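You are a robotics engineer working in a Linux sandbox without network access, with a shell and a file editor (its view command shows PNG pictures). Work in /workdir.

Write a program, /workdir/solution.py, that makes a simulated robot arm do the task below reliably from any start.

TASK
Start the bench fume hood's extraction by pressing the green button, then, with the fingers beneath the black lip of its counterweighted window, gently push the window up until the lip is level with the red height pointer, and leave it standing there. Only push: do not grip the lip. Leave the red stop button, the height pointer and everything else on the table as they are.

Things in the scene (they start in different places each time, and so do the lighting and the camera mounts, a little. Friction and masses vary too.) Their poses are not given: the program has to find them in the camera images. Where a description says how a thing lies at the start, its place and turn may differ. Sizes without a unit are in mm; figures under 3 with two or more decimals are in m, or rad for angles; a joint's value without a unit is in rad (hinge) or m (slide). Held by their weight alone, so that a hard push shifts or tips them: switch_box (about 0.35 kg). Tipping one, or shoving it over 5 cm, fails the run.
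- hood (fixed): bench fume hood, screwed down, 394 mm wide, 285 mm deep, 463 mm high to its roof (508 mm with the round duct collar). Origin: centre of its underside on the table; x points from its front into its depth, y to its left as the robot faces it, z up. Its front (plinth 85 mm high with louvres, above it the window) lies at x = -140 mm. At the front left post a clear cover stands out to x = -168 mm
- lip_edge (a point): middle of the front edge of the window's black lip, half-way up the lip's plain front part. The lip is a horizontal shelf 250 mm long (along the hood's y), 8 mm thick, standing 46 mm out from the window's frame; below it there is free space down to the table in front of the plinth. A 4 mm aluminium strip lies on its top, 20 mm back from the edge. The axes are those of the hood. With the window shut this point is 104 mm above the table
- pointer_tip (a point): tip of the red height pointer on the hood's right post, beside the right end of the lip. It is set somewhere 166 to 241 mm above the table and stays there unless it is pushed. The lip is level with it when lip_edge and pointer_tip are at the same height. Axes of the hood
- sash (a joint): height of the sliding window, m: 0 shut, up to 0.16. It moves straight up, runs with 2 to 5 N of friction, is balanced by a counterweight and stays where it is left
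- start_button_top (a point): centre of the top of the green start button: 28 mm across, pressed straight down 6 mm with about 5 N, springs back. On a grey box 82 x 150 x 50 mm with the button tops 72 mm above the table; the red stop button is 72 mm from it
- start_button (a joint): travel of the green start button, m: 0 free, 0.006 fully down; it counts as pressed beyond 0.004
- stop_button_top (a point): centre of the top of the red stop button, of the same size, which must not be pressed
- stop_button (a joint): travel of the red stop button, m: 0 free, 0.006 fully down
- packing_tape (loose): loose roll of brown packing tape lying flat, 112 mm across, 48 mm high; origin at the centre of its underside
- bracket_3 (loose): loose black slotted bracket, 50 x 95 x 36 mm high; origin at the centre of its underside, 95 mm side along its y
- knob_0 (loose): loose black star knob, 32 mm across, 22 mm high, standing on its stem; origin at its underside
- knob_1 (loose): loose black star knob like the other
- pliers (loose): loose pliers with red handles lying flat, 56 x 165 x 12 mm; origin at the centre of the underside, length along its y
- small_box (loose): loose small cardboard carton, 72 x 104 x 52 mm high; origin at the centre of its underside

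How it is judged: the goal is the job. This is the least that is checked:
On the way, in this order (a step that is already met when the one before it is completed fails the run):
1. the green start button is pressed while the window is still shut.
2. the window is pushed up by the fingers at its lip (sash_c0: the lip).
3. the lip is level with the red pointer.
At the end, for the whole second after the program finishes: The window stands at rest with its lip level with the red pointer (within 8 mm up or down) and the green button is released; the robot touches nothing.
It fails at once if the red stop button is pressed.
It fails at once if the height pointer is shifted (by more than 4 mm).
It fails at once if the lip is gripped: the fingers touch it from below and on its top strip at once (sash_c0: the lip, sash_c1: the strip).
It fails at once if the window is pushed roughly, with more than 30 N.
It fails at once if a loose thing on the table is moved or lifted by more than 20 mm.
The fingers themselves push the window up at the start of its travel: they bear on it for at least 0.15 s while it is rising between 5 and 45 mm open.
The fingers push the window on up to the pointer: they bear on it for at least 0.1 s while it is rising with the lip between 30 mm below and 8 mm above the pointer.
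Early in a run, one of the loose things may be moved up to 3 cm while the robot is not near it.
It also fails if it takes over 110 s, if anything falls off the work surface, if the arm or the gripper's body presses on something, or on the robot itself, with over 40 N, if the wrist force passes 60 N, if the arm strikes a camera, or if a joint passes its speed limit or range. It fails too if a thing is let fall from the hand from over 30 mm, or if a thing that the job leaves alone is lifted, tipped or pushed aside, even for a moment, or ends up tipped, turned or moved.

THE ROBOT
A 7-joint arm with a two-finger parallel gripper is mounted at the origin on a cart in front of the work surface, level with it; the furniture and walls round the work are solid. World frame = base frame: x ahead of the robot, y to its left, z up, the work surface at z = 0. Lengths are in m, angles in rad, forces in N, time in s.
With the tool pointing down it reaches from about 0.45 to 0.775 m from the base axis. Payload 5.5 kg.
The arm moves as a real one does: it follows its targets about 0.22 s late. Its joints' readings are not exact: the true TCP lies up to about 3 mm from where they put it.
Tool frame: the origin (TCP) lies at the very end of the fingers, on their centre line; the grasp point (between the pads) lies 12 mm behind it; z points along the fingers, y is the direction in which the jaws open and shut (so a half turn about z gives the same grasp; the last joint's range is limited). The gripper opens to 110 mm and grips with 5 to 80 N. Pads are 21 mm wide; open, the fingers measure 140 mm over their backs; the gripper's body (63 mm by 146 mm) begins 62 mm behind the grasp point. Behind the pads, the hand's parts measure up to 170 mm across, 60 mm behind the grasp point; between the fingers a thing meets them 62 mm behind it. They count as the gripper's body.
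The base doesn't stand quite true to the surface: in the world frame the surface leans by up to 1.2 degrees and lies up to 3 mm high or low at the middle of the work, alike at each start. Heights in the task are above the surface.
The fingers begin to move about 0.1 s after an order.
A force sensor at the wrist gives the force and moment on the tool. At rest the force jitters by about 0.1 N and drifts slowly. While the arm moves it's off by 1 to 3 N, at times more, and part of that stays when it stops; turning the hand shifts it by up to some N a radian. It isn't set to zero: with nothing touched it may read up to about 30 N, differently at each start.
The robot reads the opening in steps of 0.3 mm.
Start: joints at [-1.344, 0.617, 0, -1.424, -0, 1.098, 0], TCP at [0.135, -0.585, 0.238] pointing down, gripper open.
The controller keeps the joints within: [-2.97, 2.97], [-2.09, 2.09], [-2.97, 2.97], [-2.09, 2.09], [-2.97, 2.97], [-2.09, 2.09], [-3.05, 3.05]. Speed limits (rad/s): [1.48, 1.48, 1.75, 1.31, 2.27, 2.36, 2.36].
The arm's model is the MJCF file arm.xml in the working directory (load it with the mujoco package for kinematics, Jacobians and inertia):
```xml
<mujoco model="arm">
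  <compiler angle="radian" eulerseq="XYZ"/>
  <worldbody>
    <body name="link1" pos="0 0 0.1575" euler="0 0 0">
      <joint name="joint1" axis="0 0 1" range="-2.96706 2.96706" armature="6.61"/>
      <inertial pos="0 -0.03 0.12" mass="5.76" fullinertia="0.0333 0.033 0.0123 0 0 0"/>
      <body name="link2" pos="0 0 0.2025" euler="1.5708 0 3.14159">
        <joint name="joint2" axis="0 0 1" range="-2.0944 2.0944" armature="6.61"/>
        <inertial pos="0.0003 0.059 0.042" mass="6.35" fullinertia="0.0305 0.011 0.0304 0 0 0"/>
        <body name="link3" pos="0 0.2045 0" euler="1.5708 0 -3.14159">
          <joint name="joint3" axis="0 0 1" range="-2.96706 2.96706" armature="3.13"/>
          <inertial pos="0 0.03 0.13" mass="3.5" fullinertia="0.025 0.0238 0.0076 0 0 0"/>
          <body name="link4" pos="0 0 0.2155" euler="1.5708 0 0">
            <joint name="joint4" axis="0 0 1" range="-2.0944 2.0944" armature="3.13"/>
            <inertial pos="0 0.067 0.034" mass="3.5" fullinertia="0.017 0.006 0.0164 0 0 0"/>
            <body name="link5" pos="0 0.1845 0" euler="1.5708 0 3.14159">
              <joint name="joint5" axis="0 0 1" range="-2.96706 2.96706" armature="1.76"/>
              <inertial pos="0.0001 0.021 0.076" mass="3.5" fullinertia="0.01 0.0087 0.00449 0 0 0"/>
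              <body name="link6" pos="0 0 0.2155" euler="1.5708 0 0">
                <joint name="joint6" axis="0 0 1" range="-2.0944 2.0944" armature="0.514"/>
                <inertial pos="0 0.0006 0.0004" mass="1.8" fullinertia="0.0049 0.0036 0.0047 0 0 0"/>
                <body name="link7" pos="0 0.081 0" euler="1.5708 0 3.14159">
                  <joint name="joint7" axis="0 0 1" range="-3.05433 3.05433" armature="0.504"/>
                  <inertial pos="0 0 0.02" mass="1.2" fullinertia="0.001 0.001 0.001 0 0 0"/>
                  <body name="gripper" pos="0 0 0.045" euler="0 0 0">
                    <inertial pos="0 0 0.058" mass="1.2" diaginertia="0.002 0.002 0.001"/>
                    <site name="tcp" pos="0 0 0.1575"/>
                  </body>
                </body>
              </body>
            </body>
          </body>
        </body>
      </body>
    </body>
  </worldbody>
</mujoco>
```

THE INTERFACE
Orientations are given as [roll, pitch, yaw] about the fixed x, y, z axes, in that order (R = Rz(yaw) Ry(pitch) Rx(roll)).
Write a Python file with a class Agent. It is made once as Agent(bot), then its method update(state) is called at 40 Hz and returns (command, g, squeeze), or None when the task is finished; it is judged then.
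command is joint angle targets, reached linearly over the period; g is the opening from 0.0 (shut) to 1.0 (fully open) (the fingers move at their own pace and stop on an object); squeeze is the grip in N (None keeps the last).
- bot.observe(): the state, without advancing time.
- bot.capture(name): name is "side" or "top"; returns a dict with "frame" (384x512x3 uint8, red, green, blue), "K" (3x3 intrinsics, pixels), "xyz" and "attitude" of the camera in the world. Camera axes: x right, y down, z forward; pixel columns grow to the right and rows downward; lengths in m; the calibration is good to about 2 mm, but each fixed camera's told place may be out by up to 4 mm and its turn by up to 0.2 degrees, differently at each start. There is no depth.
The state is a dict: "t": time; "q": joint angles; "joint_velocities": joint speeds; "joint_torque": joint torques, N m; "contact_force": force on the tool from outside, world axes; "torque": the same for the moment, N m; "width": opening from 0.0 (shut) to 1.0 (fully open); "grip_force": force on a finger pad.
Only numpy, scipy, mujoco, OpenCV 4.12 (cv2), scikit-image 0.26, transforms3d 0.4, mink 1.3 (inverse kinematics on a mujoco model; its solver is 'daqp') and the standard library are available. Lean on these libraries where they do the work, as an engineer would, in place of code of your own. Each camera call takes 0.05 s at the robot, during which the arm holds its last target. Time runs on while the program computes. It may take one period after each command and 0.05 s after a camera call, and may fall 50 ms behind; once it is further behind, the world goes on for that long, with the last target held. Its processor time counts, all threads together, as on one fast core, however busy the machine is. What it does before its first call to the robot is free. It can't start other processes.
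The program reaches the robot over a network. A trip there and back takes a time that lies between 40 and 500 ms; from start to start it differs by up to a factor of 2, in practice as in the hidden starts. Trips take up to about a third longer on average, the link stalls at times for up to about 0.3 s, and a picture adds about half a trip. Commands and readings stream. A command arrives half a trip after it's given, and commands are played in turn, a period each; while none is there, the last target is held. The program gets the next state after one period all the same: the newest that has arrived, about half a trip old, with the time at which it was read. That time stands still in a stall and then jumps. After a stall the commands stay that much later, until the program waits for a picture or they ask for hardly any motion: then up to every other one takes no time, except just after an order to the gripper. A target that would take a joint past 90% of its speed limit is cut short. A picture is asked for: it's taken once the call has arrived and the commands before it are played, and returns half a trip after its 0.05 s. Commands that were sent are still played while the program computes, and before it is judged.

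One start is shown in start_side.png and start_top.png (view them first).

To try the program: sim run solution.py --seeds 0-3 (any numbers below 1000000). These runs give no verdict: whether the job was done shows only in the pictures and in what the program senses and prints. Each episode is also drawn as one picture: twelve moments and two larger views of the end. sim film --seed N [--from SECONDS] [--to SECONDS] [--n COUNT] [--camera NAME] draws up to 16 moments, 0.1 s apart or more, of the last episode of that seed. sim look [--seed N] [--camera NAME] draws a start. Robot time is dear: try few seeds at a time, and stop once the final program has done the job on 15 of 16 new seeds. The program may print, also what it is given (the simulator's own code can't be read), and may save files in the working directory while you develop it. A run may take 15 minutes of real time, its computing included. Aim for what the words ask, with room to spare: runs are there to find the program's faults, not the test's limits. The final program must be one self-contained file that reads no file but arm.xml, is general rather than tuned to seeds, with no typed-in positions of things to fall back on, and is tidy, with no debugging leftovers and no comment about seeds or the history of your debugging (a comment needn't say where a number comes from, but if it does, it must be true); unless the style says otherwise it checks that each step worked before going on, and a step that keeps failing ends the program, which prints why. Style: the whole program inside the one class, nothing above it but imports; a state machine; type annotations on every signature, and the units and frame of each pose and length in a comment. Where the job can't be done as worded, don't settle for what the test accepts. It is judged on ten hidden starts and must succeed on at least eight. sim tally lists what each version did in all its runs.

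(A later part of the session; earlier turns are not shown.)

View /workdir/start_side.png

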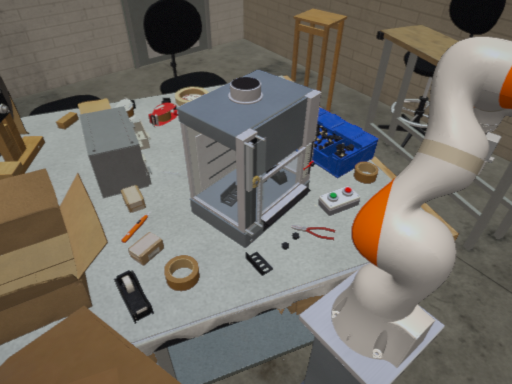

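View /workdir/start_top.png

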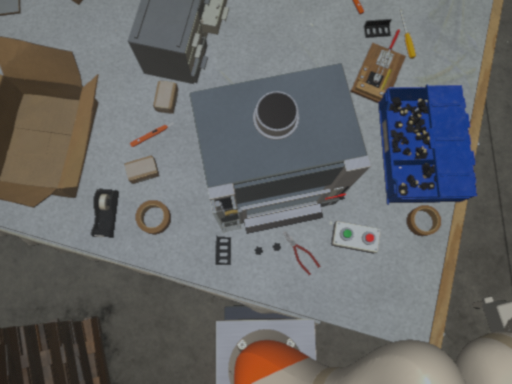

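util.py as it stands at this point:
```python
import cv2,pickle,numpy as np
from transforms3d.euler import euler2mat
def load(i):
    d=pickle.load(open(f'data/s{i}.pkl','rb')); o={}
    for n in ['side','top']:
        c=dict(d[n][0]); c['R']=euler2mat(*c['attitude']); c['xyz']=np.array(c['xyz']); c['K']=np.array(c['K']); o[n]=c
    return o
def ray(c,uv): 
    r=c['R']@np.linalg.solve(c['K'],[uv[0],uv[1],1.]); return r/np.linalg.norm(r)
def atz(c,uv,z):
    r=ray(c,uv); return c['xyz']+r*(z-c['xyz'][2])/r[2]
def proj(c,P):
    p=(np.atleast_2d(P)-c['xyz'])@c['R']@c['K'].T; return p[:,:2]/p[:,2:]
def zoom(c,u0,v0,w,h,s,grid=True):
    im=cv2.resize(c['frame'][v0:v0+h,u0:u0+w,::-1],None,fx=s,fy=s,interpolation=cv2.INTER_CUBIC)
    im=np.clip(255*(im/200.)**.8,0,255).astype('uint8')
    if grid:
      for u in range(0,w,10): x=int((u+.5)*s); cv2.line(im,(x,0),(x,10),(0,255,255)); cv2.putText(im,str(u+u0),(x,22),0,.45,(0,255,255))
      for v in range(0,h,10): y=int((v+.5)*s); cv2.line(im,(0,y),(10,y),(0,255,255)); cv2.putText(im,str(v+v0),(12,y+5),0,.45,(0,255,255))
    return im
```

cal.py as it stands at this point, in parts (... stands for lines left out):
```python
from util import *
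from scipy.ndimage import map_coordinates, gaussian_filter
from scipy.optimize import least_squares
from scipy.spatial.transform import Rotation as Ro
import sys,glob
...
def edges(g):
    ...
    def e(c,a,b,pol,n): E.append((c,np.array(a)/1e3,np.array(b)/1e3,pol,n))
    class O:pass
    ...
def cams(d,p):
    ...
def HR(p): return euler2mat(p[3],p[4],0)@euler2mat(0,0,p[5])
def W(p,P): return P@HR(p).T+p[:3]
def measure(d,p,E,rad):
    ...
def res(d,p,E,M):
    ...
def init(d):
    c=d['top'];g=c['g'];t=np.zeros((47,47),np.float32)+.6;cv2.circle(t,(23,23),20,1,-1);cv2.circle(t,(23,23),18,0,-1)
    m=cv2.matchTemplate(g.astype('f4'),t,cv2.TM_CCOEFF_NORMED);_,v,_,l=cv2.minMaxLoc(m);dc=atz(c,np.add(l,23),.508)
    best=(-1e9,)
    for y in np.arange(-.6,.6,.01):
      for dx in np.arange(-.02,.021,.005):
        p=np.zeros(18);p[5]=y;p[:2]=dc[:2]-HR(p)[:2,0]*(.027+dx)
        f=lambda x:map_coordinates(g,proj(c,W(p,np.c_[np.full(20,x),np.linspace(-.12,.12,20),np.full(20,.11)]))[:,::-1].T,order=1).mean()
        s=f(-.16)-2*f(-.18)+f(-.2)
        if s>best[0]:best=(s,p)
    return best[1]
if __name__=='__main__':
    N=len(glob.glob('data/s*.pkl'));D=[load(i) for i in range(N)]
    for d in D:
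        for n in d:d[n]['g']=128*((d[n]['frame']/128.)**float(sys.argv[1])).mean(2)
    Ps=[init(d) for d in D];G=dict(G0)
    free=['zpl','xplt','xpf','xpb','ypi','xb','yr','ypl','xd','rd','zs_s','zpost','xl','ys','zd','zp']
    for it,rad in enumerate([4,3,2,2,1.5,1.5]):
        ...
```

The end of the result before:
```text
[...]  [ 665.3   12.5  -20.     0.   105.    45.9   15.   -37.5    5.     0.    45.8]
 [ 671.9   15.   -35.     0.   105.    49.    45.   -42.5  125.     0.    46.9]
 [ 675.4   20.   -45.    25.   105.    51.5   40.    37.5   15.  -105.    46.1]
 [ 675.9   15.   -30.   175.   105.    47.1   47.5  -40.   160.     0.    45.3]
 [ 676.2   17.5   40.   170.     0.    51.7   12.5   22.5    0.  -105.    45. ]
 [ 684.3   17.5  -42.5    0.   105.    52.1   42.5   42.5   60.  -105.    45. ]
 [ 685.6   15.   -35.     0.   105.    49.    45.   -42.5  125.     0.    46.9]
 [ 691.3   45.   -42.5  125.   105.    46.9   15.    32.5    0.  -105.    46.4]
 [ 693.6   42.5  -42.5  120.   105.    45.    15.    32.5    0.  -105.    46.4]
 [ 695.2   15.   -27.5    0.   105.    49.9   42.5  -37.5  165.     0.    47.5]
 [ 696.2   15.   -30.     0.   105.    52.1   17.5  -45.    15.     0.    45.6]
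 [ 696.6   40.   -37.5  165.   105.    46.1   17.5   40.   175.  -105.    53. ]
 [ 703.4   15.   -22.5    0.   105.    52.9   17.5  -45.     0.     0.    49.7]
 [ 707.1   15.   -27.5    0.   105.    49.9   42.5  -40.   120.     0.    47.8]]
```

```bash
cd /workdir; cat > solution.py <<'E'
import itertools
from typing import Any, Generator

import cv2
import mink
import mujoco
import numpy as np
from scipy.ndimage import gaussian_filter, map_coordinates
from scipy.optimize import least_squares
from scipy.spatial.transform import Rotation


class Agent:
    """Presses a fume hood's start button, then pushes its window up to the pointer.

    State machine (each state yields joint targets and returns the next state):
        survey -> press -> approach -> push -> withdraw -> check -> done
    A press that is not felt goes back to survey, a window that stands too low goes back to
    approach, and a step that keeps failing ends the program.

    Units: m, rad, N, s; image positions in pixels. Frames:
        world  the robot's base: x ahead, y left, z up
        hood   centre of its underside: x into its depth, y left, z up
        tool   end of the fingers (TCP): z along the fingers, y across the jaws
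    "Travel" is the height of the window above its shut position, m along the hood's z.
    """

    class Failure(Exception):
        """The job cannot be continued."""

    Motion = Generator[np.ndarray, None, Any]  # yields joint targets, rad
    Camera = dict[str, np.ndarray]  # K (pixels), xyz (m, world), rot (camera to world), images

    PERIOD = 0.025  # s
    MAX_TRIES = 3

    # The hood, m in the hood frame, with the window shut.
    LIP_X, LIP_HALF_LENGTH = -0.190, 0.125  # front edge of the lip
    LIP_Z, LIP_UNDERSIDE = 0.104, 0.100
    STRIP_X, STRIP_Z = -0.172, 0.1095  # front edge of the bright strip on the lip
    DUCT_X, DUCT_Z, DUCT_RADIUS = 0.028, 0.508, 0.0443  # dark mouth of the duct
    POINTER_X = -0.1434
    POINTER_SHAFT_Y = (-0.160, -0.132)
    POINTER_RANGE = (0.166, 0.241)
    # Boxes as (lowest corner, highest corner), m in the hood frame.
    HOOD_BOXES = (
        ((-0.146, -0.197, 0.0), (0.145, 0.197, 0.51)),  # cabinet and window
        ((-0.168, 0.125, 0.0), (0.0, 0.200, 0.47)),  # counterweight cover
        ((-0.168, -0.200, 0.14), (0.0, -0.125, 0.27)),  # pointer, wherever it is set
    )
    LIP_BOX = ((-0.190, -0.125, 0.100), (-0.146, 0.125, 0.112))
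    LIP_SWEEP_BOX = ((-0.190, -0.125, 0.100), (-0.146, 0.125, 0.272))

    # Things on the table, m; heights are above the table.
    LOOSE_HEIGHT = 0.052  # the tallest loose thing
    BUTTON_Z, BUTTON_SPACING, BUTTON_RADIUS = 0.072, 0.072, 0.014
    SWITCH_BOX = ((-0.075, -0.041, 0.0), (0.075, 0.041, 0.072))  # about its centre, x through the buttons

    # The robot.
    SHOULDER = np.array([0.0, 0.0, 0.36])  # m, world
    WRIST_BACK = 0.2835  # m from the TCP back to the wrist's centre
    MIN_REACH = 0.412  # m from shoulder to wrist with the elbow at its limit
    FINGER_CORNERS = np.array(list(itertools.product((-0.0105, 0.0105), (-0.015, 0.015), (0.0,))))  # m, tool
    RAISED = np.array([0.0, -0.30, 0.0, -1.97, 0.0, 1.47, 0.0])  # rad; hand high and near the base axis
    LOOK_AZIMUTH = -1.0  # rad of joint 1 that leaves both cameras a free view
    JOINT_SPEED = np.array([0.9, 0.7, 0.9, 0.7, 1.3, 1.3, 1.5])  # rad/s, peak

    # Pressing and pushing.
    HOVER = 0.040  # m above the button where the straight descent begins
    UNDER_LIP = 0.014  # m that the fingertips reach behind the lip's edge, along the hood's x
    ENTRY_GAP = 0.009  # m between fingers and lip on the way in and out, square to the fingers
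    STANDOFF = 0.015  # m that the fingertips wait in front of the lip, along the hood's x
    EASE_OFF = 0.012  # m away from the hood per m of lift, so that the fingers cannot wedge
    PUSH_SPEED = 0.025  # m/s, mean
    LEVEL_AIM, LEVEL_OK = 0.0015, 0.005  # m between lip and pointer: pushed for, accepted

    def __init__(self, bot: Any) -> None:
        self.bot = bot
        self.model = mujoco.MjModel.from_xml_path("arm.xml")
        self.data = mujoco.MjData(self.model)
        self.ik = mink.Configuration(self.model)
        self.ik_limits = [mink.ConfigurationLimit(self.model, min_distance_from_limits=0.015)]
        self.tcp_task = mink.FrameTask("tcp", "site", position_cost=1.0, orientation_cost=0.3, lm_damping=0.1)
        self.elbow_task = mink.PostureTask(self.model, cost=np.array([0, 0, 0.3, 0, 0, 0, 0]))
        self.elbow_task.set_target(np.zeros(7))
        self.edges = self._hood_edges()
        self.hand, self.on_finger = self._hand_spheres()

        self.state: dict[str, Any] = bot.observe()
        self.q = np.array(self.state["q"])  # last joint target, rad
        self.tries: dict[str, int] = {}
        self.cameras: dict[str, Agent.Camera] = {}  # poses refined against the hood
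        self.hood_pos, self.hood_rot = np.zeros(3), np.eye(3)  # m, hood to world
        self.green, self.red = np.zeros(3), np.zeros(3)  # button tops, m in the hood frame
        self.goal = 0.0  # travel at which the lip is level with the pointer, m
        self.travel = 0.0  # travel last seen, m
        self.posture: dict[str, Any] = {}  # how the hand meets the lip, see _push_postures
        self.lift = 0.0  # travel the fingers have pushed to by the model, m
        self.slack: float | None = None  # lift less the travel seen, m
        self.machine = self._run()

    def update(self, state: dict[str, Any]) -> tuple[np.ndarray, float, float] | None:
        self.state = state
        target = next(self.machine, None)
        return None if target is None else (target, 0.0, 20.0)

    # ------------------------------------------------------------------ states

    def _run(self) -> Motion:
        states = {"survey": self._survey, "press": self._press, "approach": self._approach,
                  "push": self._push, "withdraw": self._withdraw, "check": self._check}
        name = "survey"
        try:
            while name != "done":
                name = yield from states[name]()
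        except self.Failure as failure:
            print(f"Stopped in state '{name}': {failure}")

    def _retry(self, name: str, why: str) -> str:
        """Names the state to repeat, or gives up when it has failed too often."""
        self.tries[name] = self.tries.get(name, 0) + 1
        if self.tries[name] >= self.MAX_TRIES:
            raise self.Failure(why)
        print(f"Trying again: {why}")
        return name

    def _survey(self) -> Motion:
        """Finds the hood, the pointer and the buttons."""
        yield from self._raise_and_turn(self.LOOK_AZIMUTH)
        yield from self._settle()
        try:
            self._find_hood({name: self._capture(name) for name in ("top", "side")})
            self.goal = self._find_pointer() - self.LIP_Z
            self._find_buttons()
        except self.Failure as failure:
            return self._retry("survey", str(failure))
        return "press"

    def _press(self) -> Motion:
        """Presses the green button down to its stop and lets it go."""
        tcp, rot, q_hover = self._plan_press()  # m, hood frame
        yield from self._raise_and_turn(q_hover[0], q_hover[6])
        yield from self._move_joints(q_hover)
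        pressed = yield from self._feel_button(tcp, rot)
        yield from self._move_line(tcp + [0.0, 0.0, self.HOVER], rot, 0.04)
        return "approach" if pressed else self._retry("survey", "the green button was not felt to go down")

    def _approach(self) -> Motion:
        """Slides the shut fingers in beneath the lip."""
        if not self.posture:
            self.posture = self._plan_push()
        rot, lift = self.posture["rot"], self.travel + (self.slack or 0.0)
        standoff, entry = self._entry_points(self.posture, lift)  # m, hood frame
        q_standoff = self._solve(self.posture["q"], standoff, rot)
        yield from self._raise_and_turn(q_standoff[0], q_standoff[6])
        yield from self._move_joints(q_standoff)
        yield from self._settle()
        if (yield from self._move_line(entry, rot, 0.018, max_force=7.0)):
            return "push"
        yield from self._move_line(standoff, rot, 0.03)
        self.slack = (self.slack or 0.0) - self.posture["drop"] / 2
        return self._retry("approach", "the fingers met something on their way beneath the lip")

    def _push(self) -> Motion:
        """Pushes up in stages, each aimed from a picture of where the last one left the lip."""
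        for _ in range(5):
            if self.slack is None:  # stop short by more than the contact's height can be out
                self.lift = self.goal - self.posture["drop"] - 0.004
            else:
                self.lift = self.goal + self.slack
            yield from self._settle()
            tcp = self._push_point(self.posture, self.lift)  # m, hood frame
            if not (yield from self._move_line(tcp, self.posture["rot"], self.PUSH_SPEED, max_force=18.0)):
                self.lift = self._lift_now()
                print("The window resists; backing off")
                break
            yield from self._settle()
            if not self._see_travel() or self.goal - self.travel < self.LEVEL_AIM:
                break
        return "withdraw"

    def _withdraw(self) -> Motion:
        """Drops the fingers clear of the lip and draws them out."""
        standoff, entry = self._entry_points(self.posture, self.lift)  # m, hood frame
        yield from self._move_line(entry, self.posture["rot"], 0.025)
        yield from self._move_line(standoff, self.posture["rot"], 0.04)
        yield from self._raise_and_turn(self.LOOK_AZIMUTH)
        return "check"

    def _check(self) -> Motion:
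        """Looks whether the window, left alone, stands level with the pointer."""
        yield from self._settle()
        if not self._see_travel():
            return self._retry("check", "the lip cannot be seen")
        error = self.travel - self.goal  # m, positive when the lip is too high
        if error > self.LEVEL_OK:
            raise self.Failure(f"the lip stands {error * 1000:.1f} mm above the pointer")
        if error < -self.LEVEL_OK:
            return self._retry("approach", f"the lip stands {-error * 1000:.1f} mm below the pointer")
        print(f"Done: window open {self.travel * 1000:.1f} mm, lip {error * 1000:+.1f} mm from the pointer")
        return "done"

    def _feel_button(self, tcp: np.ndarray, rot: np.ndarray) -> Motion:
        """Presses from above; tcp (m, hood frame) is where the fingers should meet the button.

        Returns whether the button gave way softly over its stroke and then came to its stop.
        """
        yield from self._move_line(tcp + [0.0, 0.0, 0.010], rot, 0.03)
        yield from self._settle()
        zero = self._force()  # N, hood frame
        depth, touch = -0.010, None  # m below the expected top: commanded, at first touch
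        while depth < 0.016:
            reached = tcp[2] - self._tcp()[2]
            force = (self._force() - zero)[2]
            if touch is None and force > 1.5:
                touch = reached
            if force > 9.0:
                return reached - touch > 0.0035
            # The target is kept just ahead of the hand, which bounds the force whatever the delay.
            lead = 0.003 if touch is None else 0.001
            depth = max(depth, min(depth + 0.005 * self.PERIOD, reached + lead))
            self.q = self._solve(self.q, tcp - [0.0, 0.0, depth], rot)
            yield self.q
        return False

    # ------------------------------------------------------------------ motion

    def _force(self) -> np.ndarray:
        """Wrist force, N along the hood's axes, with the sensor's unknown offset."""
        return np.asarray(self.state["contact_force"]) @ self.hood_rot

    def _forward(self, q: np.ndarray) -> tuple[np.ndarray, np.ndarray]:
        """TCP position (m) and tool rotation in the hood frame for joint angles q."""
        self.data.qpos[:] = q
        mujoco.mj_kinematics(self.model, self.data)
        site = self.data.site("tcp")
        return (site.xpos - self.hood_pos) @ self.hood_rot, self.hood_rot.T @ site.xmat.reshape(3, 3)

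    def _tcp(self) -> np.ndarray:
        """Measured TCP position, m in the hood frame."""
        return self._forward(self.state["q"])[0]

    def _solve(self, seed: np.ndarray, tcp: np.ndarray, rot: np.ndarray) -> np.ndarray:
        """Joint angles near seed, elbow up, for a tool pose (m) in the hood frame."""
        self.ik.update(seed)
        self.tcp_task.set_target(mink.SE3.from_rotation_and_translation(
            mink.SO3.from_matrix(self.hood_rot @ rot), self.hood_pos + self.hood_rot @ tcp))
        for _ in range(60):
            step = mink.solve_ik(self.ik, [self.tcp_task, self.elbow_task], 1.0, "daqp", 1e-8, limits=self.ik_limits)
            self.ik.integrate_inplace(step / max(1.0, np.abs(step).max() / 0.3), 1.0)
            if np.linalg.norm(self.tcp_task.compute_error(self.ik)) < 2e-5:
                return self.ik.q.copy()
        raise self.Failure("a pose is out of reach")

    def _line(self, q: np.ndarray, tcp: np.ndarray, rot: np.ndarray) -> np.ndarray:
        """Joint waypoints from q along a straight line to tcp (m, hood frame)."""
        start = self._forward(q)[0]
        path = [q]
        for point in np.linspace(start, tcp, 2 + int(np.linalg.norm(tcp - start) / 0.008))[1:]:
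            path.append(self._solve(path[-1], point, rot))
        return np.array(path)

    def _follow(self, path: np.ndarray, duration: float, max_force: float) -> Motion:
        """Plays joint waypoints smoothly; returns False if the force changed by over max_force."""
        fastest = (np.abs(np.diff(path, axis=0)) / self.JOINT_SPEED).max() * (len(path) - 1) * np.pi / 2
        steps = int(max(duration, fastest, 0.5) / self.PERIOD)
        zero = self._force()
        for along in (len(path) - 1) * (1 - np.cos(np.linspace(0, np.pi, steps + 1)[1:])) / 2:
            if np.linalg.norm(self._force() - zero) > max_force:
                return False
            index = min(int(along), len(path) - 2)
            self.q = path[index] + (along - index) * (path[index + 1] - path[index])
            yield self.q
        return True

    def _move_line(self, tcp: np.ndarray, rot: np.ndarray, speed: float, max_force: float = np.inf) -> Motion:
        """Moves straight to tcp (m, hood frame) at a mean speed in m/s; False if stopped by force."""
        length = np.linalg.norm(tcp - self._forward(self.q)[0])
        return (yield from self._follow(self._line(self.q, tcp, rot), length / speed, max_force))

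    def _move_joints(self, q: np.ndarray) -> Motion:
        """Moves through free space to joint angles q."""
        if np.abs(q - self.q).max() > 1e-4 and not (yield from self._follow(np.array([self.q, q]), 1.0, 30.0)):
            raise self.Failure("the hand ran into something")

    def _raised(self, azimuth: float, twist: float) -> np.ndarray:
        """The raised pose with joint 1 at azimuth and joint 7 at twist, rad."""
        return np.r_[azimuth, self.RAISED[1:6], twist]

    def _raise_and_turn(self, azimuth: float, twist: float | None = None) -> Motion:
        """Raises the hand, then swings it round the base, well clear of the hood."""
        yield from self._move_joints(self._raised(self.q[0], self.q[6]))
        yield from self._move_joints(self._raised(azimuth, self.q[6] if twist is None else twist))

    def _settle(self) -> Motion:
        """Holds the target until the readings show the arm at rest there."""
        since = None  # s, time of the first reading at rest
        for _ in range(int(4.0 / self.PERIOD)):
            yield self.q
            if np.abs(self.state["q"] - self.q).max() > 0.003:
                since = None
            elif since is None:
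                since = self.state["t"]
            elif self.state["t"] - since > 0.35:
                return
        raise self.Failure("the arm does not come to rest at its target")

    # ------------------------------------------------------------------ planning

    def _hand_spheres(self) -> tuple[np.ndarray, np.ndarray]:
        """Spheres (x, y, z, radius; m, tool frame) outlining the shut hand, and which are finger."""
        spheres = []
        for half_x, half_y, front, back in ((0.0105, 0.015, 0.0, -0.060), (0.0105, 0.030, -0.060, -0.074),
                                            (0.0315, 0.073, -0.074, -0.148)):
            corners = np.array(list(itertools.product((-half_x, half_x), (-half_y, half_y), (front, back))))
            for a, b in itertools.combinations(corners, 2):
                if np.count_nonzero(a - b) == 1:
                    count = 2 + int(np.linalg.norm(a - b) / 0.018)
                    spheres += [(*point, 0.0) for point in np.linspace(a, b, count)]
        spheres += [(0.0, 0.0, -0.190, 0.055), (0.0, 0.0, -0.230, 0.065), (0.0, 0.0, -self.WRIST_BACK, 0.098)]
        hand = np.unique(np.round(spheres, 5), axis=0)
        return hand, (hand[:, 2] > -0.061) & (np.abs(hand[:, 1]) < 0.016)

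    def _place_hand(self, tcp: np.ndarray, rot: np.ndarray) -> np.ndarray:
        """Centres of the hand's spheres (m, hood frame) for n tool poses in the hood frame."""
        return self.hand[:, :3] @ rot.transpose(0, 2, 1) + tcp[:, None]

    def _box_gap(self, centres: np.ndarray, box: tuple) -> np.ndarray:
        """Distance (m) of each of the hand's spheres from a box given in the same frame."""
        outside = np.maximum(np.maximum(np.subtract(box[0], centres), centres - box[1]), 0.0)
        return np.linalg.norm(outside, axis=-1) - self.hand[:, 3]

    def _hood_gap(self, centres: np.ndarray, *more_boxes: tuple) -> np.ndarray:
        """Least distance (m) between hand and hood for each placed hand."""
        return np.min([self._box_gap(centres, box).min(axis=1) for box in self.HOOD_BOXES + more_boxes], axis=0)

    def _table_gap(self, centres: np.ndarray) -> np.ndarray:
        """Least distance (m) from each placed hand to the switch box or to any loose thing's height."""
        along = self.red - self.green
        box_rot = Rotation.from_euler("z", np.arctan2(along[1], along[0])).as_matrix()
        local = (centres - (self.red + self.green) * [0.5, 0.5, 0.0]) @ box_rot
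        above = centres[..., 2] - self.hand[:, 3] - self.LOOSE_HEIGHT
        return np.minimum(above, self._box_gap(local, self.SWITCH_BOX)).min(axis=1)

    def _reach_room(self, start: np.ndarray, end: np.ndarray, rot: np.ndarray) -> np.ndarray:
        """How far (m) the wrist stays outside its least reach on n lines of the TCP (m, hood frame)."""
        wrist = np.linspace(start, end, 5) - self.WRIST_BACK * rot[:, :, 2]
        shoulder = (self.SHOULDER - self.hood_pos) @ self.hood_rot
        return np.linalg.norm(wrist - shoulder, axis=-1).min(axis=0) - self.MIN_REACH

    def _joint_route(self, points: list[np.ndarray], rot: np.ndarray) -> np.ndarray | None:
        """Joint waypoints through TCP points (m, hood frame), or None if the arm cannot do it well.

        Both ends must have a free way to the raised pose, and the wrist must never be straight.
        """
        wrist = self.hood_pos + self.hood_rot @ (points[0] - self.WRIST_BACK * rot[:, 2])  # m, world
        try:
            route = self._solve(self._raised(np.arctan2(wrist[1], wrist[0]), 0.0), points[0], rot)[None]
            for point in points[1:]:
                route = np.vstack([route, self._line(route[-1], point, rot)[1:]])
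        except self.Failure:
            return None
        if route[:, 5].min() < 0.25 or np.abs(route[:, [4, 6]]).max() > 2.8:
            return None
        for q in route[[0, -1]]:
            poses = [self._forward(between) for between in np.linspace(q, self._raised(q[0], q[6]), 30)]
            centres = self._place_hand(np.array([p for p, _ in poses]), np.array([r for _, r in poses]))
            if min(self._hood_gap(centres, self.LIP_SWEEP_BOX).min(), self._table_gap(centres).min()) < 0.010:
                return None
        return route

    def _plan_press(self) -> tuple[np.ndarray, np.ndarray, np.ndarray]:
        """Tool pose (m, hood frame) that touches the green button, and joint angles hovering over it.

        The hand is as upright as the hood beside it and the arm's reach allow.
        """
        leans = [(0, 0)] + [pair for a in (-24, -16, -8, 8, 16, 24) for pair in ((a, 0), (0, a))]
        angles = np.array([(yaw, pitch, 180 + roll) for yaw in range(0, 360, 15) for pitch, roll in leans])
        rot = Rotation.from_euler("ZYX", angles, degrees=True).as_matrix()
        corners = self.FINGER_CORNERS @ rot.transpose(0, 2, 1)
        lowest = corners[..., 2:] < corners[..., 2:].min(axis=1, keepdims=True) + 1e-4
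        tcp = self.green - (corners * lowest).sum(axis=1) / lowest.sum(axis=1)
        top, bottom = tcp + [0.0, 0.0, self.HOVER], tcp - [0.0, 0.0, 0.016]
        gap = np.minimum(*(self._hood_gap(self._place_hand(p, rot), self.LIP_BOX) for p in (top, bottom)))
        room = np.minimum(gap / 0.035, self._reach_room(top, bottom, rot) / 0.015)
        score = np.minimum(room, 1.0) + 0.05 * np.minimum(gap / 0.1, 1.0) - 0.5 * np.arccos(-rot[:, 2, 2])
        for i in [i for i in np.argsort(-score) if room[i] > 0.4][:60]:
            route = self._joint_route([top[i], bottom[i], top[i]], rot[i])
            if route is not None:
                return tcp[i], rot[i], route[0]
        raise self.Failure("there is no safe way to reach the green button")

    def _push_postures(self) -> dict[str, np.ndarray]:
        """Ways for the shut fingers to lie beneath the lip's front edge, all in the hood frame.

        slope    rad that the fingers dip, seen along the lip
        rot      tool rotation
        contact  TCP (m) at which the fingers just touch the shut window's lip
        rise     m that the TCP moves per m of travel
        drop     m of travel by which the fingers pass below the lip on their way in and out
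        out      m from the TCP beneath the lip to the TCP standing off in front of it
        """
        grid = np.array(list(itertools.product(
            np.radians(np.arange(20, 66, 5)), np.radians(np.arange(-45, 46, 3)),
            np.radians(np.arange(-32, 33, 8)), (-0.105, -0.07, -0.035, 0.0, 0.035, 0.07, 0.105))))
        slope, swing, roll, along_lip = grid.T
        rot = Rotation.from_euler("YZYZ"[:3], np.c_[slope, swing, np.full_like(slope, np.pi / 2)])
        rot = (rot * Rotation.from_euler("z", roll[:, None] + np.pi)).as_matrix()
        axis, zeros = rot[:, :, 2], np.zeros_like(slope)
        corners = self.FINGER_CORNERS @ rot.transpose(0, 2, 1)
        height = np.einsum("nki,ni->nk", corners, np.c_[np.sin(slope), zeros, np.cos(slope)])
        ridge = corners[np.arange(len(grid)), height.argmax(axis=1)]  # end of the edge that bears on the lip
        edge = np.c_[zeros + self.LIP_X, along_lip, zeros + self.LIP_UNDERSIDE]
        contact = edge + axis * self.UNDER_LIP / axis[:, :1] - ridge
        ahead = contact[:, 0] + corners[..., 0].max(axis=1) - self.LIP_X
        return {"slope": slope, "rot": rot, "contact": contact, "drop": self.ENTRY_GAP / np.cos(slope),
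                "rise": np.c_[zeros - self.EASE_OFF, zeros, 1 + self.EASE_OFF * np.tan(slope)],
                "out": -axis * ((ahead + self.STANDOFF) / axis[:, 0])[:, None]}

    def _push_point(self, posture: dict[str, Any], travel: float | np.ndarray) -> np.ndarray:
        """TCP (m, hood frame) that by the model holds the window at this travel."""
        return posture["contact"] + posture["rise"] * np.asarray(travel)[..., None]

    def _entry_points(self, posture: dict[str, Any], travel: float) -> tuple[np.ndarray, np.ndarray]:
        """TCP (m, hood frame) in front of the lip, and just beneath it, at this travel."""
        entry = self._push_point(posture, travel - posture["drop"])
        return entry + posture["out"], entry

    def _lift_now(self) -> float:
        """Travel (m) at which the measured TCP holds the window by the model."""
        return float((self._tcp()[2] - self.posture["contact"][2]) / self.posture["rise"][2])

    def _plan_push(self) -> dict[str, Any]:
        """The flattest posture that leaves room to the hood, the table and the elbow's limit."""
        ways = self._push_postures()
        highest = self.goal + 0.012  # m of travel, allowing for slack
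        points = [*self._entry_points(ways, 0.0), self._push_point(ways, highest),
                  *self._entry_points(ways, highest)[::-1]]
        reach = np.min([self._reach_room(points[a], points[b], ways["rot"])
                        for a, b in ((0, 1), (1, 2), (3, 4), (4, 0))], axis=0)
        room = np.minimum(reach / 0.015, 1.0)
        for chunk in np.array_split(np.flatnonzero(room > 0.4), 40):
            low, touching, high = (self._place_hand(p[chunk], ways["rot"][chunk])
                                   for p in (points[1], ways["contact"], points[2]))
            lip_gap = self._box_gap(touching, self.LIP_BOX)[:, ~self.on_finger].min(axis=1)
            hood_gap = np.minimum(self._hood_gap(touching), self._hood_gap(high))
            room[chunk] = np.min([room[chunk], lip_gap / 0.015, hood_gap / 0.020, self._table_gap(low) / 0.015], axis=0)
        score = room - 0.3 * ways["slope"] - 0.3 * np.abs(ways["contact"][:, 1])
        self.dbg = (room, reach)
        for i in [i for i in np.argsort(-score) if room[i] > 0.4][:60]:
            route = self._joint_route([p[i] for p in points], ways["rot"][i])
            if route is not None:
                return {"q": route[0], "i": i} | {key: value[i] for key, value in ways.items()}
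        raise self.Failure("there is no safe way to get the fingers beneath the lip")

    # ------------------------------------------------------------------ vision

    def _capture(self, name: str) -> Camera:
        """A picture with the camera's told pose (m, world)."""
        shot = self.bot.capture(name)
        rgb = np.asarray(shot["frame"], dtype=np.float32)
        return {"K": np.asarray(shot["K"]), "xyz": np.asarray(shot["xyz"]), "rgb": rgb, "grey": rgb.mean(axis=2),
                "rot": Rotation.from_euler("xyz", shot["attitude"]).as_matrix()}

    def _project(self, camera: Camera, points: np.ndarray) -> np.ndarray:
        """Pixels (column, row) of points given in m in the hood frame."""
        seen = (self.hood_pos + points @ self.hood_rot.T - camera["xyz"]) @ camera["rot"] @ camera["K"].T
        return seen[..., :2] / seen[..., 2:]

    def _back_project(self, camera: Camera, pixel: np.ndarray, height: float) -> np.ndarray:
        """Point (m, hood frame) seen at a pixel and lying at this height (m, hood frame)."""
        origin = (camera["xyz"] - self.hood_pos) @ self.hood_rot
        ray = camera["rot"] @ np.linalg.solve(camera["K"], [*pixel, 1.0]) @ self.hood_rot
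        return origin + ray * (height - origin[2]) / ray[2]

    @staticmethod
    def _sample(image: np.ndarray, pixels: np.ndarray) -> np.ndarray:
        """Smoothly interpolated values of a one-channel image at pixels (column, row)."""
        return map_coordinates(image, [pixels[..., 1], pixels[..., 0]], order=3, prefilter=False, mode="nearest")

    def _hood_edges(self) -> dict[str, np.ndarray]:
        """Points on the shut hood's edges for each camera: rows of position, direction, polarity.

        Positions are m in the hood frame. Polarity is +1 where the picture is brighter to the left
        of the direction, -1 where it is darker, and 0 where that depends on the background.
        """
        both = ("top", "side")
        lines = [  # cameras, start, end, polarity, number of points
            (("top",), (self.STRIP_X, 0.115, 0.111), (self.STRIP_X, -0.115, 0.111), 1, 16),  # strip
            (("side",), (self.STRIP_X, 0.115, self.STRIP_Z), (self.STRIP_X, -0.115, self.STRIP_Z), 1, 16),
            (("top",), (self.LIP_X, 0.115, 0.100), (self.LIP_X, -0.115, 0.100), -1, 16),  # lip
            (both, (0.141, 0.180, 0.4593), (0.141, -0.180, 0.4593), 0, 12),  # back of the roof
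            (("side",), (-0.140, 0.185, 0.0083), (-0.140, 0.115, 0.0083), -1, 6),  # foot of the plinth
            (("side",), (-0.140, -0.115, 0.0083), (-0.140, -0.185, 0.0083), -1, 6),
            (("side",), (0.130, 0.190, 0.0), (-0.130, 0.190, 0.0), -1, 12),
            (("top",), (-0.139, -0.140, 0.0), (-0.139, -0.185, 0.0), -1, 4),
        ]
        for s in (1, -1):
            lines += [
                (both, (-0.164, s * 0.123, 0.112), (-0.154, s * 0.123, 0.112), -s, 3),  # end of the strip
                (both, (-0.1376, s * 0.145, 0.460), (-0.1376, s * 0.187, 0.460), -s, 5),  # top of the post
                (both, (-0.1092, s * 0.145, 0.460), (-0.1092, s * 0.187, 0.460), s, 5),
                (both, (-0.130, s * 0.1353, 0.460), (-0.116, s * 0.1353, 0.460), s, 3),
                (both, (-0.090, s * 0.1963, 0.4593), (0.130, s * 0.1963, 0.4593), 0, 10),  # side of the roof
            ]
        duct = [[self.DUCT_X + self.DUCT_RADIUS * np.cos(a), self.DUCT_RADIUS * np.sin(a), self.DUCT_Z,
                 -np.sin(a), np.cos(a), 0.0, -1] for a in np.linspace(0, 2 * np.pi, 16, endpoint=False)]
        edges = {name: list(duct) for name in both}
        for names, start, end, polarity, count in lines:
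            direction = np.subtract(end, start) / np.linalg.norm(np.subtract(end, start))
            for name in names:
                edges[name] += [[*point, *direction, polarity] for point in np.linspace(start, end, count)]
        return {name: np.array(rows) for name, rows in edges.items()}

    def _guess_hood(self, top: Camera) -> np.ndarray:
        """Rough hood pose (x, y in m, yaw; world) from the duct's dark mouth and the lip's stripes."""
        self.hood_pos, self.hood_rot = np.zeros(3), np.eye(3)
        radius = round(top["K"][0, 0] * self.DUCT_RADIUS / ((top["xyz"][2] - self.DUCT_Z) * 1.1))  # pixels
        middle = radius + 5
        template = np.full((2 * middle + 1,) * 2, 0.6, np.float32)
        cv2.circle(template, (middle, middle), radius + 2, 1.0, -1)
        cv2.circle(template, (middle, middle), radius, 0.0, -1)
        corner = cv2.minMaxLoc(cv2.matchTemplate(top["grey"], template, cv2.TM_CCOEFF_NORMED))[3]
        duct = self._back_project(top, np.add(corner, middle), self.DUCT_Z)
        stripes = np.array([[(self.LIP_X + x, y, self.STRIP_Z) for y in np.linspace(-0.12, 0.12, 20)]
                            for x in (-0.01, 0.01, 0.03)])  # table, lip, strip
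        guesses = []
        for yaw in np.arange(-0.7, 0.7, 0.01):
            self.hood_rot = Rotation.from_euler("z", yaw).as_matrix()
            for offset in self.DUCT_X + np.linspace(-0.02, 0.02, 9):
                self.hood_pos = duct * [1, 1, 0] - offset * self.hood_rot[:, 0]
                contrast = self._sample(top["grey"], self._project(top, stripes)).mean(axis=1) @ [1, -2, 1]
                guesses.append((contrast, *self.hood_pos[:2], yaw))
        return np.array(max(guesses)[1:])

    def _set_poses(self, fit: np.ndarray, told: dict[str, Camera]) -> None:
        """Applies a fit: hood position, lean and yaw, then a shift and turn per camera (m, rad; world)."""
        self.hood_pos = fit[:3].copy()
        self.hood_rot = Rotation.from_euler("zxy", fit[[5, 3, 4]]).as_matrix()
        for (name, camera), change in zip(told.items(), fit[6:].reshape(-1, 6)):
            self.cameras[name] = camera | {"xyz": camera["xyz"] + change[:3],
                                           "rot": Rotation.from_rotvec(change[3:]).as_matrix() @ camera["rot"]}

    def _match_edges(self, name: str, radius: float) -> tuple[np.ndarray, np.ndarray, np.ndarray]:
        """Model points (m, hood frame) with an image edge within radius pixels; its pixels and normals."""
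        camera, edges = self.cameras[name], self.edges[name]
        pixels = self._project(camera, edges[:, :3])
        tangent = self._project(camera, edges[:, :3] + 0.001 * edges[:, 3:6]) - pixels
        tangent /= np.linalg.norm(tangent, axis=1, keepdims=True)
        normal = tangent[:, ::-1] * [1, -1]
        across = np.arange(-radius - 0.5, radius + 0.55, 0.1)
        profile = np.mean([self._sample(camera["grey"], (pixels + k * tangent)[:, None]
                                        + across[:, None] * normal[:, None]) for k in (-1, 0, 1)], axis=0)
        step = profile[:, 10:] - profile[:, :-10]  # change of brightness over one pixel
        step = np.where(edges[:, 6:] == 0, np.abs(step), step * edges[:, 6:])
        best = step.argmax(axis=1)
        found = (best > 0) & (best < step.shape[1] - 1) & (step.max(axis=1) > 4)
        return edges[found, :3], (pixels + across[best + 5, None] * normal)[found], normal[found]

    def _hood_residuals(self, fit: np.ndarray, told: dict[str, Camera], matches: dict[str, tuple]) -> np.ndarray:
        """Edge misses, then departures from the level table and told cameras, in standard deviations."""
        self._set_poses(fit, told)
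        misses = [((self._project(self.cameras[name], points) - pixels) * normals).sum(axis=1) / 0.3
                  for name, (points, pixels, normals) in matches.items()]
        camera_spread = np.tile(np.repeat([0.0025, 0.002], 3), 2)  # m, rad
        return np.concatenate([*misses, fit[2:5] / [0.003, 0.02, 0.02], fit[6:] / camera_spread])

    def _find_hood(self, told: dict[str, Camera]) -> None:
        """Fits the hood's pose, and small corrections of both cameras, to the edges in the pictures."""
        fit = np.zeros(18)
        fit[[0, 1, 5]] = self._guess_hood(told["top"])
        self._set_poses(fit, told)
        for radius in (5.0, 4.0, 3.0, 2.0, 1.5):
            matches = {name: self._match_edges(name, radius) for name in told}
            fit = least_squares(self._hood_residuals, fit, args=(told, matches), loss="soft_l1",
                                x_scale=0.002, max_nfev=12).x
            self._set_poses(fit, told)
        self.q_fit = []
        for name, edges in self.edges.items():
            self.q_fit.append(len(self._match_edges(name, 0.7)[0]) / len(edges))
            if len(self._match_edges(name, 0.7)[0]) < 0.65 * len(edges):
                raise self.Failure(f"the hood is not recognised in the {name} picture")

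    def _find_pointer(self) -> float:
        """Height (m, hood frame) of the pointer, from the redness of its shaft in the side picture."""
        camera = self.cameras["side"]
        heights = np.arange(self.POINTER_RANGE[0] - 0.025, self.POINTER_RANGE[1] + 0.025, 0.0005)
        points = np.array([[(self.POINTER_X, y, z) for y in np.linspace(*self.POINTER_SHAFT_Y, 15)] for z in heights])
        redness = self._sample(camera["rgb"] @ [1.0, -0.5, -0.5], self._project(camera, points)).mean(axis=1)
        redness -= np.median(redness)
        height = float(np.average(heights, weights=np.maximum(redness - 0.25 * redness.max(), 1e-9)))
        if redness.max() < 20 or abs(height - heights[redness.argmax()]) > 0.003:
            raise self.Failure("the red pointer is not found")
        return height

    def _round_spots(self, channel: int) -> list[np.ndarray]:
        """Centres (m, hood frame) of button-sized discs of one colour channel in the top picture."""
        camera = self.cameras["top"]
        rgb = gaussian_filter(camera["rgb"], (0.5, 0.5, 0))
        purity = (rgb[..., channel] - np.delete(rgb, channel, axis=2).max(axis=2)) / (rgb[..., channel] + 20)
        _, _, stats, centres = cv2.connectedComponentsWithStats((purity > 0.25).astype(np.uint8))
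        diameter = 2 * self.BUTTON_RADIUS * camera["K"][0, 0] / (camera["xyz"][2] - self.BUTTON_Z)  # pixels
        return [self._back_project(camera, centre, self.BUTTON_Z)
                for (_, _, width, height, area), centre in zip(stats[1:], centres[1:])
                if 0.6 * diameter < min(width, height) and max(width, height) < 1.7 * diameter
                and area > 0.55 * width * height]

    def _find_buttons(self) -> None:
        """Finds the one green and red pair of discs that lie the buttons' spacing apart."""
        pairs = [(green, red) for green, red in itertools.product(self._round_spots(1), self._round_spots(0))
                 if abs(np.linalg.norm(green - red) - self.BUTTON_SPACING) < 0.008]
        if len(pairs) != 1:
            raise self.Failure("the green and red buttons are not found")
        self.green, self.red = pairs[0]

    def _see_travel(self) -> bool:
        """Measures the window's travel near the one expected; False if too little of the lip is seen.

        Each upright slice through the black lip and bright strip is compared with the same slice
        of the shut window. Slices that the arm hides match nowhere and are left out.
        """
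        shut = self.cameras["side"]
        grey = self._capture("side")["grey"]
        step = 0.00025  # m
        band = np.arange(-0.011, 0.014, step)  # m about the strip's edge
        travels = np.arange(-0.005, self.goal + 0.03, step)
        heights = self.STRIP_Z + band[0] + travels[0] + step * np.arange(len(travels) + len(band) - 1)
        found = []
        for y in np.linspace(-0.11, 0.11, 28):
            slices = [np.c_[np.full(len(z), self.STRIP_X), np.full(len(z), y), z]
                      for z in (self.STRIP_Z + band, heights)]
            pattern = self._sample(shut["grey"], self._project(shut, slices[0]))
            column = self._sample(grey, self._project(shut, slices[1]))
            windows = np.lib.stride_tricks.sliding_window_view(column, len(band))
            misfit = np.sqrt(((windows - pattern) ** 2).mean(axis=1)) / np.ptp(pattern)
            if misfit.min() < 0.12:
                found.append(travels[misfit.argmin()])
        agreeing = [travel for travel in found if abs(travel - np.median(found)) < 0.002]
        self.dbg = np.round(np.array(found) * 1000, 1)
        if len(agreeing) < max(5, 0.7 * len(found)):
            return False
        self.travel = float(np.mean(agreeing))
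        self.slack = self.lift - self.travel
        return True
E
cat > off.py <<'E'
import pickle,glob,time,sys,numpy as np
from solution import Agent
np.set_printoptions(suppress=True,linewidth=220,precision=2)
class Bot:
    def __init__(s,i): s.d=pickle.load(open(f'data/s{i}.pkl','rb'))
    def observe(s): return {'q':np.array([-1.344,.617,0,-1.424,0,1.098,0])}
    def capture(s,n): return s.d[n][0]
def go(i):
    a=Agent(Bot(i));t=time.process_time()
    a._find_hood({n:a._capture(n) for n in ('top','side')});a.goal=a._find_pointer()-.104;a._find_buttons();t1=time.process_time()
    s=f"{i:2d} {np.round(a.hood_pos*1e3)} fit{np.array(a.q_fit)} ptr {a.goal*1e3+104:.1f} sp {np.linalg.norm(a.green-a.red)*1e3:.1f}"
    try: tcp,rot,q=a._plan_press();s+=f" lean {np.degrees(np.arccos(-rot[2,2])):.0f} gap {a._hood_gap(a._place_hand(tcp[None],rot[None]))[0]*1e3:.0f}"
    except a.Failure as e: s+=' PRESSFAIL'
    t2=time.process_time()
    try:
        p=a._plan_push();room,reach=a.dbg;c=a._place_hand(a._entry_points(p,0)[1][None],p['rot'][None])
        s+=f" | slope {np.degrees(p['slope']):.0f} d{p['rot'][:,2]} y {p['contact'][1]*1e3:.0f} room {room[p['i']]:.2f}/{room.max():.2f} reach {reach[p['i']]*1e3:.0f} tab {a._table_gap(c)[0]*1e3:.0f} hood {a._hood_gap(c)[0]*1e3:.0f} q{p['q'][[0,4,5,6]]}"
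    except a.Failure as e: s+=f' PUSHFAIL {a.dbg[0].max():.2f}'
    return s+f" cpu {t1-t:.1f} {t2-t1:.1f} {time.process_time()-t2:.1f}"
if __name__=='__main__':
    from multiprocessing import Pool
    for s in Pool(4).map(go,range(len(glob.glob('data/s*.pkl')))):print(s)
E
OMP_NUM_THREADS=1 OPENBLAS_NUM_THREADS=1 python off.py
```

```text
 0 [727. -14.  -1.] fit[0.98 0.97] ptr 227.4 sp 72.1 lean 8 gap 112 | slope 20 d[ 0.86 -0.41 -0.31] y 86 room 0.89/0.89 reach 22 tab 13 hood 28 q[ 0.73 -1.71  1.22 -0.19] cpu 0.3 0.0 0.4
 1 [746.  10.  -2.] fit[0.98 0.97] ptr 189.5 sp 71.7 lean 0 gap 134 | slope 20 d[ 0.86  0.41 -0.31] y -86 room 0.89/0.89 reach 33 tab 13 hood 30 q[-0.7   1.76  1.2   0.2 ] cpu 0.2 0.0 0.4
 2 [741.  22.   1.] fit[1.   0.93] ptr 211.4 sp 71.9 lean 0 gap 90 | slope 20 d[ 0.86 -0.41 -0.31] y 51 room 0.89/0.89 reach 15 tab 13 hood 30 q[ 0.71 -1.77  1.22 -0.17] cpu 0.2 0.0 0.4
 3 [648.  73.   1.] fit[0.98 0.94] ptr 173.5 sp 72.6 lean 0 gap 58 | slope 25 d[ 0.7  -0.63 -0.33] y 84 room 0.78/0.78 reach 12 tab 12 hood 16 q[ 1.   -1.39  1.26 -0.17] cpu 0.2 0.0 0.1
 4 [704.  -7.  -2.] fit[0.97 0.95] ptr 212.0 sp 71.8 lean 0 gap 88 | slope 20 d[ 0.84 -0.45 -0.3 ] y 85 room 0.80/0.81 reach 14 tab 12 hood 28 q[ 0.78 -1.65  1.25 -0.18] cpu 0.3 0.0 0.4
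 5 [707.   1.  -1.] fit[0.98 0.97] ptr 170.7 sp 71.1 lean 0 gap 67 | slope 25 d[ 0.76 -0.54 -0.35] y 84 room 0.80/0.80 reach 21 tab 12 hood 25 q[ 0.78 -1.58  1.2  -0.3 ] cpu 0.3 0.0 0.2
 6 [696.  63.   1.] fit[0.99 0.93] ptr 240.4 sp 71.4 lean 8 gap 51 | slope 35 d[ 0.73 -0.45 -0.51] y 86 room 0.57/0.57 reach 16 tab 9 hood 23 q[ 0.84 -1.54  1.02 -0.34] cpu 0.2 0.0 0.2
 7 [676.   3.  -0.] fit[0.98 0.95] ptr 189.3 sp 71.7 lean 16 gap 52 | slope 40 d[ 0.64 -0.54 -0.54] y 85 room 0.45/0.45 reach 26 tab 7 hood 9 q[ 0.79 -1.36  1.04 -0.36] cpu 0.2 0.0 0.2
 8 [696.  54.   0.] fit[0.98 0.92] ptr 231.8 sp 71.7 lean 0 gap 116 | slope 30 d[ 0.67  0.63 -0.39] y -83 room 0.65/0.65 reach 14 tab 10 hood 19 q[-0.71  1.48  1.17  0.29] cpu 0.2 0.0 0.2
 9 [676.  77.  -1.] fit[0.97 0.93] ptr 220.3 sp 71.5 lean 0 gap 80 | slope 25 d[ 0.64  0.71 -0.3 ] y -81 room 0.48/0.48 reach 9 tab 9 hood 18 q[-0.72  1.42  1.27  0.19] cpu 0.2 0.0 0.1
10 [769. -52.  -1.] fit[0.97 0.97] ptr 204.5 sp 71.1 lean 0 gap 89 | slope 20 d[ 0.84 -0.45 -0.3 ] y 85 room 0.80/0.81 reach 23 tab 12 hood 28 q[ 0.59 -1.85  1.21 -0.19] cpu 0.3 0.0 0.6
11 [685. -57.   0.] fit[0.97 0.97] ptr 177.0 sp 71.8 lean 24 gap 43 | slope 25 d[ 0.76 -0.54 -0.35] y 84 room 0.80/0.80 reach 15 tab 12 hood 25 q[ 0.73 -1.53  1.21 -0.29] cpu 0.3 0.0 0.3
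12 [695. -13.  -0.] fit[0.97 0.95] ptr 193.3 sp 71.6 lean 0 gap 79 | slope 25 d[ 0.76 -0.54 -0.35] y 84 room 0.80/0.80 reach 19 tab 12 hood 25 q[ 0.78 -1.54  1.21 -0.31] cpu 0.2 0.0 0.2
13 [743.  -5.   0.] fit[0.99 0.97] ptr 172.2 sp 72.6 lean 16 gap 63 | slope 20 d[ 0.84 -0.45 -0.3 ] y 85 room 0.80/0.81 reach 16 tab 12 hood 28 q[ 0.7  -1.8   1.23 -0.17] cpu 0.2 0.0 0.3
14 [693.  61.  -0.] fit[0.97 0.93] ptr 214.7 sp 71.7 lean 16 gap 49 | slope 25 d[ 0.7   0.63 -0.33] y -84 room 0.78/0.78 reach 20 tab 12 hood 21 q[-0.72  1.48  1.23  0.2 ] cpu 0.2 0.0 0.2
15 [665.  77.  -1.] fit[0.98 0.89] ptr 209.5 sp 72.1 lean 0 gap 146 | slope 20 d[ 0.86 -0.41 -0.31] y 86 room 0.89/0.89 reach 44 tab 13 hood 28 q[ 0.97 -1.48  1.26 -0.24] cpu 0.2 0.0 0.3
16 [684. -21.   1.] fit[0.97 0.97] ptr 213.3 sp 70.9 lean 0 gap 48 | slope 25 d[ 0.67 -0.67 -0.31] y 83 room 0.61/0.61 reach 18 tab 11 hood 12 q[ 0.8  -1.44  1.27 -0.2 ] cpu 0.2 0.0 0.2
17 [691. -85.   1.] fit[0.97 0.97] ptr 182.7 sp 71.7 lean 0 gap 121 | slope 25 d[ 0.7   0.63 -0.33] y -84 room 0.78/0.78 reach 30 tab 12 hood 21 q[-0.93  1.47  1.24  0.21] cpu 0.2 0.0 0.2
18 [632. -52.  -1.] fit[0.99 0.97] ptr 239.2 sp 71.6 lean 0 gap 89 | slope 30 d[ 0.64 -0.67 -0.37] y 82 room 0.43/0.43 reach 7 tab 9 hood 8 q[ 0.83 -1.27  1.24 -0.29] cpu 0.2 0.0 0.1
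19 [734. -24.  -1.] fit[0.98 0.96] ptr 189.9 sp 72.4 lean 0 gap 169 | slope 20 d[ 0.86 -0.41 -0.31] y 86 room 0.89/0.89 reach 16 tab 13 hood 28 q[ 0.69 -1.78  1.22 -0.16] cpu 0.2 0.0 0.4
20 [646. -23.   3.] fit[0.89 0.92] ptr 196.7 sp 71.6 lean 0 gap 56 | slope 25 d[ 0.64  0.71 -0.3 ] y -81 room 0.47/0.47 reach 11 tab 9 hood 18 q[-0.93  1.31  1.29  0.2 ] cpu 0.2 0.0 0.1
21 [ 717. -100.    1.] fit[0.96 0.97] ptr 213.8 sp 71.6 lean 8 gap 38 | slope 25 d[ 0.7  -0.63 -0.33] y 84 room 0.78/0.78 reach 27 tab 12 hood 16 q[ 0.62 -1.56  1.24 -0.21] cpu 0.3 0.0 0.3
22 [ 676. -119.    2.] fit[0.96 0.97] ptr 201.1 sp 71.6 lean 0 gap 240 | slope 20 d[ 0.86  0.41 -0.31] y -86 room 0.89/0.89 reach 20 tab 13 hood 30 q[-0.99  1.59  1.23  0.18] cpu 0.2 0.0 0.3
23 [750.  63.  -2.] fit[0.94 0.95] ptr 215.3 sp 71.3 lean 8 gap 37 | slope 25 d[ 0.76 -0.54 -0.35] y -56 room 0.73/0.73 reach 14 tab 12 hood 30 q[ 0.63 -1.67  1.19 -0.3 ] cpu 0.2 0.0 0.4
24 [672.  86.  -2.] fit[0.99 0.93] ptr 208.8 sp 71.8 lean 0 gap 94 | slope 25 d[ 0.76 -0.54 -0.35] y 84 room 0.80/0.80 reach 13 tab 12 hood 25 q[ 0.96 -1.5   1.21 -0.3 ] cpu 0.3 0.0 0.2
25 [ 708. -108.   -1.] fit[0.97 0.97] ptr 166.9 sp 72.1 lean 0 gap 83 | slope 25 d[ 0.78  0.5  -0.37] y -84 room 0.80/0.80 reach 13 tab 12 hood 30 q[-0.9   1.66  1.16  0.27] cpu 0.3 0.0 0.3
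26 [646.  34.  -0.] fit[0.99 0.93] ptr 227.8 sp 71.8 lean 8 gap 51 PUSHFAIL 0.40 cpu 0.2 0.0 0.2
27 [740.  10.  -1.] fit[0.97 0.97] ptr 236.3 sp 71.3 lean 8 gap 54 | slope 30 d[ 0.67 -0.63 -0.39] y 50 room 0.55/0.57 reach 49 tab 8 hood 12 q[ 0.7  -1.51  1.18 -0.23] cpu 0.3 0.0 0.4
/workdir/solution.py:386: RuntimeWarning: invalid value encountered in arccos
  score = np.minimum(room, 1.0) + 0.05 * np.minimum(gap / 0.1, 1.0) - 0.5 * np.arccos(-rot[:, 2, 2])
/workdir/solution.py:386: RuntimeWarning: invalid value encountered in arccos
  score = np.minimum(room, 1.0) + 0.05 * np.minimum(gap / 0.1, 1.0) - 0.5 * np.arccos(-rot[:, 2, 2])
/workdir/solution.py:386: RuntimeWarning: invalid value encountered in arccos
  score = np.minimum(room, 1.0) + 0.05 * np.minimum(gap / 0.1, 1.0) - 0.5 * np.arccos(-rot[:, 2, 2])
/workdir/solution.py:386: RuntimeWarning: invalid value encountered in arccos
  score = np.minimum(room, 1.0) + 0.05 * np.minimum(gap / 0.1, 1.0) - 0.5 * np.arccos(-rot[:, 2, 2])
```

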